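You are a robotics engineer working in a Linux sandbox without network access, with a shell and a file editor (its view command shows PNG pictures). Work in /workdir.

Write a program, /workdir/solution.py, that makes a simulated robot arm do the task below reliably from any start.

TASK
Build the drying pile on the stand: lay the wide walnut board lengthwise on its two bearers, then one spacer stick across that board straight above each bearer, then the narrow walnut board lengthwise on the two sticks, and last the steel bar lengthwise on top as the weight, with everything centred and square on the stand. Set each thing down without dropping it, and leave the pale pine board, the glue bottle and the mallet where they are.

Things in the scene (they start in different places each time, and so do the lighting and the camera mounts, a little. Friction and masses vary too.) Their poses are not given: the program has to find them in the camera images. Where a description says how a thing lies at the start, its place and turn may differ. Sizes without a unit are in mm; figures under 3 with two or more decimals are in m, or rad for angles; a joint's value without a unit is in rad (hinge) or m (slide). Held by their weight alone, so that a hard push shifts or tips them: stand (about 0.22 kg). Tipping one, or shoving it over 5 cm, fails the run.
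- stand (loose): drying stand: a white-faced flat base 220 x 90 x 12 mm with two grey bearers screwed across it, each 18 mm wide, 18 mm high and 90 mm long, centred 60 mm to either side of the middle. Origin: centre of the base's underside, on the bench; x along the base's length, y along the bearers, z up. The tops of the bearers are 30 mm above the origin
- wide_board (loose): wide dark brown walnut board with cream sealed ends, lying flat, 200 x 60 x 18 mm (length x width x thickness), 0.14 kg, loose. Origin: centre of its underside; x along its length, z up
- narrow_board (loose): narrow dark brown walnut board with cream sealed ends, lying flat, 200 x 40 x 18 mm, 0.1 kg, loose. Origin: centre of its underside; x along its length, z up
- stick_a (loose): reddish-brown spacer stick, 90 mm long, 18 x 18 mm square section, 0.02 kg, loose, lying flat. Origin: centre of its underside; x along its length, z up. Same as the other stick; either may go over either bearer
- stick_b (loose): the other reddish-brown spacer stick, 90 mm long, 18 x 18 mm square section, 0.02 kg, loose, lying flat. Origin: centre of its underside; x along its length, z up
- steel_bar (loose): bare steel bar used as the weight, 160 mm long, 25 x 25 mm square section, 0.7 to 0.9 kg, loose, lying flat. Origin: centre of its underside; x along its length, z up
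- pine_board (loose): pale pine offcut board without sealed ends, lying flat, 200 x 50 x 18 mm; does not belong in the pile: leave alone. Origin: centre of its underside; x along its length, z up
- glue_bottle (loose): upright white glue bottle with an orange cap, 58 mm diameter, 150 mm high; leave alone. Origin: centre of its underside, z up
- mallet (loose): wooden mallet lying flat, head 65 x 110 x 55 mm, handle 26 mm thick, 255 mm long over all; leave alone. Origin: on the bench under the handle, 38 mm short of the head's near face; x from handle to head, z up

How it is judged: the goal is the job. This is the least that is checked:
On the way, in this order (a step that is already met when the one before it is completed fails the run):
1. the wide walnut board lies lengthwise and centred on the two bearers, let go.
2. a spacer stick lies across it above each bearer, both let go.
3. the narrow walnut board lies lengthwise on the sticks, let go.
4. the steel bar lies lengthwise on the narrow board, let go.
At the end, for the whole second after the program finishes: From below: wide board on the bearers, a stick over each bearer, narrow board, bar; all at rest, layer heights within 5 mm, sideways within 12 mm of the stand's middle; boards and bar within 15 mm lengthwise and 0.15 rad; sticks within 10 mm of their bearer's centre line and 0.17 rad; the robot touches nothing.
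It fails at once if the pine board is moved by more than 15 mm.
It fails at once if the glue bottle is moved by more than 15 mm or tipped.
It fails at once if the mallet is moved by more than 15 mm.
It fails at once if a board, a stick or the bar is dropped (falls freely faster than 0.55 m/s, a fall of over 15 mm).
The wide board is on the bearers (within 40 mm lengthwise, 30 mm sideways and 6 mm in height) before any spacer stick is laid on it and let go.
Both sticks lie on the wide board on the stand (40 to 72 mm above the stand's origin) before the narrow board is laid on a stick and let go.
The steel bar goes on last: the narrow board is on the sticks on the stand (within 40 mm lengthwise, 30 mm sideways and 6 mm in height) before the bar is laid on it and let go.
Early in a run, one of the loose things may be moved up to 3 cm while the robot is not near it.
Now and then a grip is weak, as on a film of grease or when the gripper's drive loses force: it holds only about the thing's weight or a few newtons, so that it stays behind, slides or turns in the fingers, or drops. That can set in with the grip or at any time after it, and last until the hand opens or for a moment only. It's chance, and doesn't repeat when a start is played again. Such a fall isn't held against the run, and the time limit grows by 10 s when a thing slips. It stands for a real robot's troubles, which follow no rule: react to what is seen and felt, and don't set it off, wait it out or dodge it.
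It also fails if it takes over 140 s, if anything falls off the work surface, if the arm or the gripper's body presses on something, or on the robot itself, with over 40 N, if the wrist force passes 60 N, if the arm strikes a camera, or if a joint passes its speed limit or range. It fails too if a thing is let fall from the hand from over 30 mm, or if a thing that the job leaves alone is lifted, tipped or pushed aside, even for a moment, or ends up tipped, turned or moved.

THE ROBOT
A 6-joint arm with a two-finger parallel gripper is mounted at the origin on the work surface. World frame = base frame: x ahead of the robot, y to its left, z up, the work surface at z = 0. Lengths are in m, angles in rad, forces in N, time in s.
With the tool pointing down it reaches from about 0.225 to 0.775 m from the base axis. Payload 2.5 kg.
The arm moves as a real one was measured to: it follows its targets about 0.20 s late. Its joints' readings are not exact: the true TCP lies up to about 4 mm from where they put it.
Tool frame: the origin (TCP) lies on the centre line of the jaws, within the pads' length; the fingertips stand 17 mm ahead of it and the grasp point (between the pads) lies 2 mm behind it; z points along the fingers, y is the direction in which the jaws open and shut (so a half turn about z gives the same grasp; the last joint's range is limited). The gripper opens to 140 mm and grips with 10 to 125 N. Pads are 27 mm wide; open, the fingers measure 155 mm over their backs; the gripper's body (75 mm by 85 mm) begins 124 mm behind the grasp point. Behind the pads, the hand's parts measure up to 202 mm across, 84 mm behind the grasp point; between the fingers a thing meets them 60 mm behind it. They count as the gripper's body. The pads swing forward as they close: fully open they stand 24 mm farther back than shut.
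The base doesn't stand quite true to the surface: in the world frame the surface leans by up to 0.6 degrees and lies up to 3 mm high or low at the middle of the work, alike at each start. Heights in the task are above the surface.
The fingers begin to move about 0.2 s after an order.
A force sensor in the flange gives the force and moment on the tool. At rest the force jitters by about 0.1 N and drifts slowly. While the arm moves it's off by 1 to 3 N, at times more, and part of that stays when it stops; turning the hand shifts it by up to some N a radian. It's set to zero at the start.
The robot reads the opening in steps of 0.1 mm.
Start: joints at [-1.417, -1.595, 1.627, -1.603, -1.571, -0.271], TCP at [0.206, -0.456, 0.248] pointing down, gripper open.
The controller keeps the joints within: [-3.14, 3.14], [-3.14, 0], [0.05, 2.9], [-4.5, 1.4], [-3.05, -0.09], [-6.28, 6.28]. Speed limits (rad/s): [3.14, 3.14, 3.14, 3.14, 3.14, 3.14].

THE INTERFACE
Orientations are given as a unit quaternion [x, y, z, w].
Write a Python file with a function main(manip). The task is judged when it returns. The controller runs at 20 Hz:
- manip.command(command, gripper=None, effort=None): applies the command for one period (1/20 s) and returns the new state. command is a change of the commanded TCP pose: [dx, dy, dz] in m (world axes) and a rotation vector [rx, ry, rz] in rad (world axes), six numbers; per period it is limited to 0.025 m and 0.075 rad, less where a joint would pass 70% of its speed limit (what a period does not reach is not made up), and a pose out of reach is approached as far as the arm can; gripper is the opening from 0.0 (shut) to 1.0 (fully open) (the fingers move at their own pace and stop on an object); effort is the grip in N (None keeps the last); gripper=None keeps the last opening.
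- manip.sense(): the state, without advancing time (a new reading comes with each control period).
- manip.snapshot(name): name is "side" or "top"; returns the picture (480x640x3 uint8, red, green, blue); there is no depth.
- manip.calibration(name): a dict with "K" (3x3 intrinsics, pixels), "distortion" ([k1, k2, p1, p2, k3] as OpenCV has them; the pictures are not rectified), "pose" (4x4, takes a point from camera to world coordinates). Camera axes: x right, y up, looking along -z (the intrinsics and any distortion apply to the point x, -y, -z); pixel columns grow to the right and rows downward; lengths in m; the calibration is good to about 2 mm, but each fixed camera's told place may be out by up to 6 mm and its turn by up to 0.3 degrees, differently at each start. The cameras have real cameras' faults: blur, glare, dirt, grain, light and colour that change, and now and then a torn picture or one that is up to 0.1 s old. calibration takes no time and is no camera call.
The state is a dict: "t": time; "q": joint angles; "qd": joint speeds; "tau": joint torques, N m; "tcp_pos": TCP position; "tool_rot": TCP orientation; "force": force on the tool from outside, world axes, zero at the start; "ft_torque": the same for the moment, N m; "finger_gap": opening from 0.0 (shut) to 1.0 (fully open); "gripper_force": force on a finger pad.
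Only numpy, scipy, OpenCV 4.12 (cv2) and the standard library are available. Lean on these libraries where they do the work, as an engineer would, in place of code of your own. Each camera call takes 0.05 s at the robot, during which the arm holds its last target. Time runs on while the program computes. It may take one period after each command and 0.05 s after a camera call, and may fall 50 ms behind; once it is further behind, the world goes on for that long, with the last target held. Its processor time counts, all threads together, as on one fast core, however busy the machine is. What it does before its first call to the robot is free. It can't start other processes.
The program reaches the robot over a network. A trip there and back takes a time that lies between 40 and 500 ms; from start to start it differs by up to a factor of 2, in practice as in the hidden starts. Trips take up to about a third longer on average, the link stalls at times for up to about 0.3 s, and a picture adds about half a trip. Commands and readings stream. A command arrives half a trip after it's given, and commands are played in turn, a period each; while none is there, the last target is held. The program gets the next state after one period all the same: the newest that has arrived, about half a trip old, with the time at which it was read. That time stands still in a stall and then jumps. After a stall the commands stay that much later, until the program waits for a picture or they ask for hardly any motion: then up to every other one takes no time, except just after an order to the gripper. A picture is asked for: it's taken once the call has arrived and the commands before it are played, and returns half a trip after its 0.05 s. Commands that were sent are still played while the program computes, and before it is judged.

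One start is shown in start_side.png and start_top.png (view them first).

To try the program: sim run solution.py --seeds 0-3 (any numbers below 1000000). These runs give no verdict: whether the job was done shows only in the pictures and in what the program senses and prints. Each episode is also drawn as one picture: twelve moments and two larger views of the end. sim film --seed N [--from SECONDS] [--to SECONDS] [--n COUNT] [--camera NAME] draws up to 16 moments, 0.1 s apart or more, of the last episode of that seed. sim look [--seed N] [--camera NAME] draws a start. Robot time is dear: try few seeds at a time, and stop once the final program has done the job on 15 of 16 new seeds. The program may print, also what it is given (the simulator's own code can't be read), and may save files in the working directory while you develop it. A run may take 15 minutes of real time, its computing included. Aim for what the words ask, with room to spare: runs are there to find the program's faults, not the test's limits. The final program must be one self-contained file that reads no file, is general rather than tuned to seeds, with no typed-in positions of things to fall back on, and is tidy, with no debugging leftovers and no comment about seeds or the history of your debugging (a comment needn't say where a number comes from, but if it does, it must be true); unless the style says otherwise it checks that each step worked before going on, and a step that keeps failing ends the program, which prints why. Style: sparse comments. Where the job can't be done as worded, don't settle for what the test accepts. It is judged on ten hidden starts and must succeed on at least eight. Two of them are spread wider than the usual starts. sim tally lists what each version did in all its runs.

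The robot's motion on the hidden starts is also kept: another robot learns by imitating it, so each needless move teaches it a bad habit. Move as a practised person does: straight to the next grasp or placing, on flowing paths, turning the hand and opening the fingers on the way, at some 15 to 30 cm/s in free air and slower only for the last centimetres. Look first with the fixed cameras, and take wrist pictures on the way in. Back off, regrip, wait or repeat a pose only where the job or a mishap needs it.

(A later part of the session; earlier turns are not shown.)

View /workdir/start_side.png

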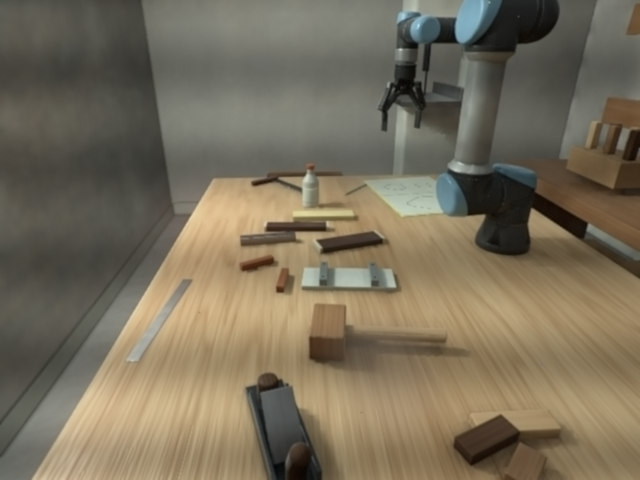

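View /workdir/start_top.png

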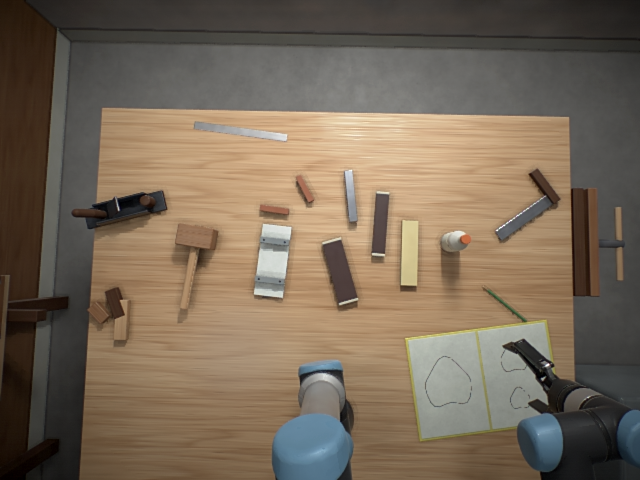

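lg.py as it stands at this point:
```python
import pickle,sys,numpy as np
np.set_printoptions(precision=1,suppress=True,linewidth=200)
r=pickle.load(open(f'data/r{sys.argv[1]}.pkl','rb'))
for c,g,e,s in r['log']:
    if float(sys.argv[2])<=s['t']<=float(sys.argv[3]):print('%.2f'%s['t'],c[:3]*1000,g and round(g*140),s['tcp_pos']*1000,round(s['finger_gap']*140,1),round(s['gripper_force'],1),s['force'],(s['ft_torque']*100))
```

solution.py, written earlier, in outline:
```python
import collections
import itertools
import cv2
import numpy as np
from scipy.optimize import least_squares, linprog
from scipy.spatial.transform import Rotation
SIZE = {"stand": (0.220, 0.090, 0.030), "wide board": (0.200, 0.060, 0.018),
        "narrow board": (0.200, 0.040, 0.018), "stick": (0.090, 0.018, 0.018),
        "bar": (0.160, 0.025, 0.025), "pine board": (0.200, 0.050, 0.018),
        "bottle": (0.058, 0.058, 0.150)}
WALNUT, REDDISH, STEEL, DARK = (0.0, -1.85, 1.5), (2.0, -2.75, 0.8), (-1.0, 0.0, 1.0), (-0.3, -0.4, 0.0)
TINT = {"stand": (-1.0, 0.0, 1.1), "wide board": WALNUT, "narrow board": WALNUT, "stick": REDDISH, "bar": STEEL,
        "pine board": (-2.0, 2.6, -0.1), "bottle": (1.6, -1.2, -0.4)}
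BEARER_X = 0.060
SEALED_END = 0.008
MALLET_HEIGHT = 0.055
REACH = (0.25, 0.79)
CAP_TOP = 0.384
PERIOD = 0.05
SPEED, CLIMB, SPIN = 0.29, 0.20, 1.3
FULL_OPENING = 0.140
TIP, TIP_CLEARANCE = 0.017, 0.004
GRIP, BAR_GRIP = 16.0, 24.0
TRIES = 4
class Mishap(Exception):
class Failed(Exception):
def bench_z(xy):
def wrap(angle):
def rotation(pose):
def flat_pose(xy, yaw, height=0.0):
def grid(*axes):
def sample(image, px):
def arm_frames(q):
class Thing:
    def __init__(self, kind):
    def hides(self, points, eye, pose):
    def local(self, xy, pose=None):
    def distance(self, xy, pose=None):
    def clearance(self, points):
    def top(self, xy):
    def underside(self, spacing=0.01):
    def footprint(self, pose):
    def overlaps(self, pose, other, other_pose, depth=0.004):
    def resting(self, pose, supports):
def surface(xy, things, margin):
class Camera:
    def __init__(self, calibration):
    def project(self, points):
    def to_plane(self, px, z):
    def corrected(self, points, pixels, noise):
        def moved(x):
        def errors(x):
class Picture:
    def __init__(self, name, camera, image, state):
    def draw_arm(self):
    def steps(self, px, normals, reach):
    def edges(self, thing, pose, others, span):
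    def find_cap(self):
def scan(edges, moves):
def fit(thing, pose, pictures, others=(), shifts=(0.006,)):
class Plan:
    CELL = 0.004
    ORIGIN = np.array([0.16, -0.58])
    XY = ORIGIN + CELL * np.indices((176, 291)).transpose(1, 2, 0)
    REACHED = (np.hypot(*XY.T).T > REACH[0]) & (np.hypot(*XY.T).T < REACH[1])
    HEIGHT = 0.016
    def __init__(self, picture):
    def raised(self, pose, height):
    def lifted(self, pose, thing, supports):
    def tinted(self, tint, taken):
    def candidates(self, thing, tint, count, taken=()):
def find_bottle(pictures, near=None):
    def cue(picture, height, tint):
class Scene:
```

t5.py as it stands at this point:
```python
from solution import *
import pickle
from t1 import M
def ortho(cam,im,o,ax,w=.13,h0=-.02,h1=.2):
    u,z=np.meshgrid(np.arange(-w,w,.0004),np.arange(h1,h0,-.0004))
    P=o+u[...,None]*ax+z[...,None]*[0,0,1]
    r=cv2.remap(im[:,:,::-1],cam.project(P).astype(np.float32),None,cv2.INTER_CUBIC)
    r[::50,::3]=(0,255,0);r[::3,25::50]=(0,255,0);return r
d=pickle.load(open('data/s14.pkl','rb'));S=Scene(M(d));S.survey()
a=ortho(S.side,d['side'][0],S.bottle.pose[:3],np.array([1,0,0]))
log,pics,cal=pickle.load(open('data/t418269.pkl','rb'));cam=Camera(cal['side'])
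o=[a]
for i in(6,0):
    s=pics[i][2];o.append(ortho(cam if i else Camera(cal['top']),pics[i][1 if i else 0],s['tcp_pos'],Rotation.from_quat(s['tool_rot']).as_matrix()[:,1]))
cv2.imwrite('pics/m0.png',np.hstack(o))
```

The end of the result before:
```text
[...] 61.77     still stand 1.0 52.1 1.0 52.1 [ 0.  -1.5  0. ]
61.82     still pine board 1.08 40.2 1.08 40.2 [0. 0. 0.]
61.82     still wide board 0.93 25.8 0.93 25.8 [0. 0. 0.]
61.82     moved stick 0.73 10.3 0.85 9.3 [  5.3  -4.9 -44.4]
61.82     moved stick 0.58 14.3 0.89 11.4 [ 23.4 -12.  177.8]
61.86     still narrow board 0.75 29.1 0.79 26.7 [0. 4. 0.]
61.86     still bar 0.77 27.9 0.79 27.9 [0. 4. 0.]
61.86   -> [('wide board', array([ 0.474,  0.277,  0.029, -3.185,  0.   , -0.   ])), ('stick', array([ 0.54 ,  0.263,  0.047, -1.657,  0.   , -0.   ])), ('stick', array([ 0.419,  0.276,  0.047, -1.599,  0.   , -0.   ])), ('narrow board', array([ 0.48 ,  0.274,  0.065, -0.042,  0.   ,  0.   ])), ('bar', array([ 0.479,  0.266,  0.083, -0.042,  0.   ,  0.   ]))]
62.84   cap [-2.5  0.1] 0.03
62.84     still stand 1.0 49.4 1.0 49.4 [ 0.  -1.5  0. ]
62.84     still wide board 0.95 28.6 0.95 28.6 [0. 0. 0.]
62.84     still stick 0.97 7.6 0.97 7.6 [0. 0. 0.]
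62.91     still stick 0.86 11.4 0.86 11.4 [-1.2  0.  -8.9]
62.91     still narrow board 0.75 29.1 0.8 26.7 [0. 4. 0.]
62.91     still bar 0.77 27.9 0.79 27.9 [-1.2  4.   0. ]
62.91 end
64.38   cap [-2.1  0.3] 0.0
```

```bash
cd /workdir; ls -la data/r*; cat > salv.py <<'E'
import pickle,numpy as np
u=pickle._Unpickler(open('data/r459492.pkl','rb'))
try:u.load()
except Exception as e:print(repr(e))
looks=[v for v in u.memo.values() if isinstance(v,tuple) and len(v)==3 and isinstance(v[0],str) and v[0] in('top','side') and isinstance(v[2],dict)]
log=[v for v in u.memo.values() if isinstance(v,tuple) and len(v)==4 and isinstance(v[3],dict) and 'tcp_pos' in v[3]]
d=pickle.load(open('data/s17.pkl','rb'))
print(len(looks),len(log),looks[-1][2]['t'])
pickle.dump(dict(looks=looks,log=log,cal={n:d['cal_'+n] for n in('top','side')}),open('data/rA.pkl','wb'))
E
python3 salv.py; cat > t6.py <<'E'
from solution import *
import pickle
r=pickle.load(open('data/rA.pkl','rb'))
o=[]
for t in(.2,23.25,29.6,35.5):
    i=min(range(1,len(r['looks']),2),key=lambda i:abs(r['looks'][i][2]['t']-t))
    a=cv2.resize(r['looks'][i][1][215:305,207:297,::-1],None,fx=5,fy=5,interpolation=cv2.INTER_CUBIC)
    b=cv2.resize(r['looks'][i-1][1][240:330,300:420,::-1],(450,338),interpolation=cv2.INTER_CUBIC)
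    o.append(np.vstack([a,b]))
cv2.imwrite('pics/m0.png',np.hstack(o))
E
python3 t6.py; python3 lg.py A 10.2 11;python3 lg.py A 49.4 50.2
```

View /workdir/pics/m0.png

```text
-rw-r--r-- 1 agent agent 67108864 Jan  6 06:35 data/r459492.pkl
-rw-r--r-- 1 agent agent    10461 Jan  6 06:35 data/r459492.txt
EOFError()
72 1086 61.7667
10.33 [0. 0. 0.] None [684.2 169.3  20.3] 23.8 0.0 [0.5 0.3 0.7] [-3.1  4.1 -0.3]
10.39 [0. 0. 0.] None [684.4 169.3  20.3] 17.0 17.6 [0.6 0.  0.8] [-1.8  2.2 -2.1]
10.43 [0.  0.  0.2] None [684.4 169.3  20.2] 17.0 18.1 [-0.6  0.1  5.1] [-3.5 41.1  0.3]
10.49 [0.  0.  1.4] None [684.5 169.3  20.2] 17.0 18.1 [-0.3  0.1  5. ] [-1.5 36.2 -0.9]
10.54 [0.  0.  3.5] None [684.5 169.3  20.2] 17.0 18.0 [-0.4  0.1  4.7] [-2.2 33.8  0.9]
10.58 [0.  0.  5.9] None [684.5 169.3  20.2] 17.0 17.7 [ 0.9 -0.   1.2] [-0.3 -1.9 -0.8]
10.64 [-0.  0.  8.] None [684.2 169.2  20.7] 17.6 7.0 [ 0.3 -0.1 -0.4] [-0.8  3.1  0.1]
10.68 [-0.3  0.2  9.4] None [684.1 169.2  22. ] 17.9 1.3 [ 0.1  0.2 -1.1] [-3.2  1.9 -0.6]
10.74 [-1.3  0.9  9.7] None [684.1 169.2  25.6] 17.9 0.9 [ 0.5  0.4 -0.9] [-2.7  3.  -0.8]
10.79 [-2.8  1.8  9.7] None [684.1 169.3  30.5] 17.9 0.8 [ 0.5  0.5 -1.3] [-2.  -3.1 -1.1]
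10.83 [-4.6  3.1  9.2] None [683.9 169.4  35.7] 17.6 0.0 [ 0.4  0.  -0.6] [-3.4 -2.9 -0. ]
10.89 [-6.6  4.4  7.7] None [683.3 169.9  44.5] 6.7 0.0 [ 0.5  0.1 -0.1] [-7.1 -5.6  0.5]
10.94 [-4.6  3.1  5.4] None [681.9 170.9  52.9] 0.1 0.0 [ 1.1 -0.2  0.7] [-7.7 -6.   0.4]
10.99 [-2.6  1.7  3.1] None [679.4 172.6  61.5] 0.0 0.0 [ 1.3 -0.  -0.4] [-6.8 -5.6  1.8]
49.53 [0. 0. 0.] None [664.1 240.   19. ] 39.2 16.0 [2.4 0.6 0.6] [ 13.6 -14.4  -2.3]
49.59 [0.  0.  0.2] None [664.2 240.   18.9] 39.2 16.5 [0.5 0.  5.6] [-14.3  48.1  -3.8]
49.64 [0.  0.  1.4] None [664.2 240.   18.9] 39.2 16.5 [ 0.4 -0.   5.6] [-13.2  53.6  -2.5]
49.69 [0.  0.  3.5] None [664.2 240.   18.9] 39.2 16.2 [1.8 0.4 2.3] [-1.5  2.7 -1.2]
49.74 [-0.   0.   5.9] None [664.1 240.   18.9] 39.2 16.1 [1.7 0.7 0.3] [-3.2  3.  -3.8]
49.79 [-0.2  0.   8.1] None [663.9 240.   19.4] 39.6 5.4 [ 1.5  0.4 -0.4] [-2.8  3.3 -2.2]
49.84 [-0.7  0.1  9.5] None [663.8 239.9  21.1] 39.8 4.8 [ 1.6  0.5 -0.9] [-4.6  4.2 -2.3]
49.89 [-1.7  0.3  9.8] None [663.7 240.   24.3] 39.8 4.5 [ 1.   0.6 -1. ] [-2.6 -1.2 -2.1]
49.94 [-2.9  0.5  9.8] None [663.6 240.   29.3] 39.8 3.8 [ 1.2  1.2 -0.2] [-3.   0.1 -1.8]
49.99 [-4.2  0.7  9.8] None [663.3 240.1  35.8] 33.5 0.0 [1.  0.5 0.3] [-3.5  0.1 -1.3]
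50.04 [-3.   0.5  6.8] None [662.5 240.2  43.5] 13.3 0.0 [ 1.  -0.2 -0.3] [-2.  -0.4 -0.7]
50.09 [-1.7  0.3  3.9] None [661.  240.5  51.9] 0.6 0.0 [ 1.  0. -0.] [-3.6  0.  -2.7]
50.14 [-0.6  0.1  1.5] None [658.8 240.9  60.6] 0.0 0.0 [ 1.4  0.8 -0. ] [-4.7  2.1 -1. ]
50.19 [0. 0. 0.] 55 [656.4 241.3  68.6] 0.0 0.0 [ 2.2 -0.4  0.7] [-1.4  5.3  0. ]
```

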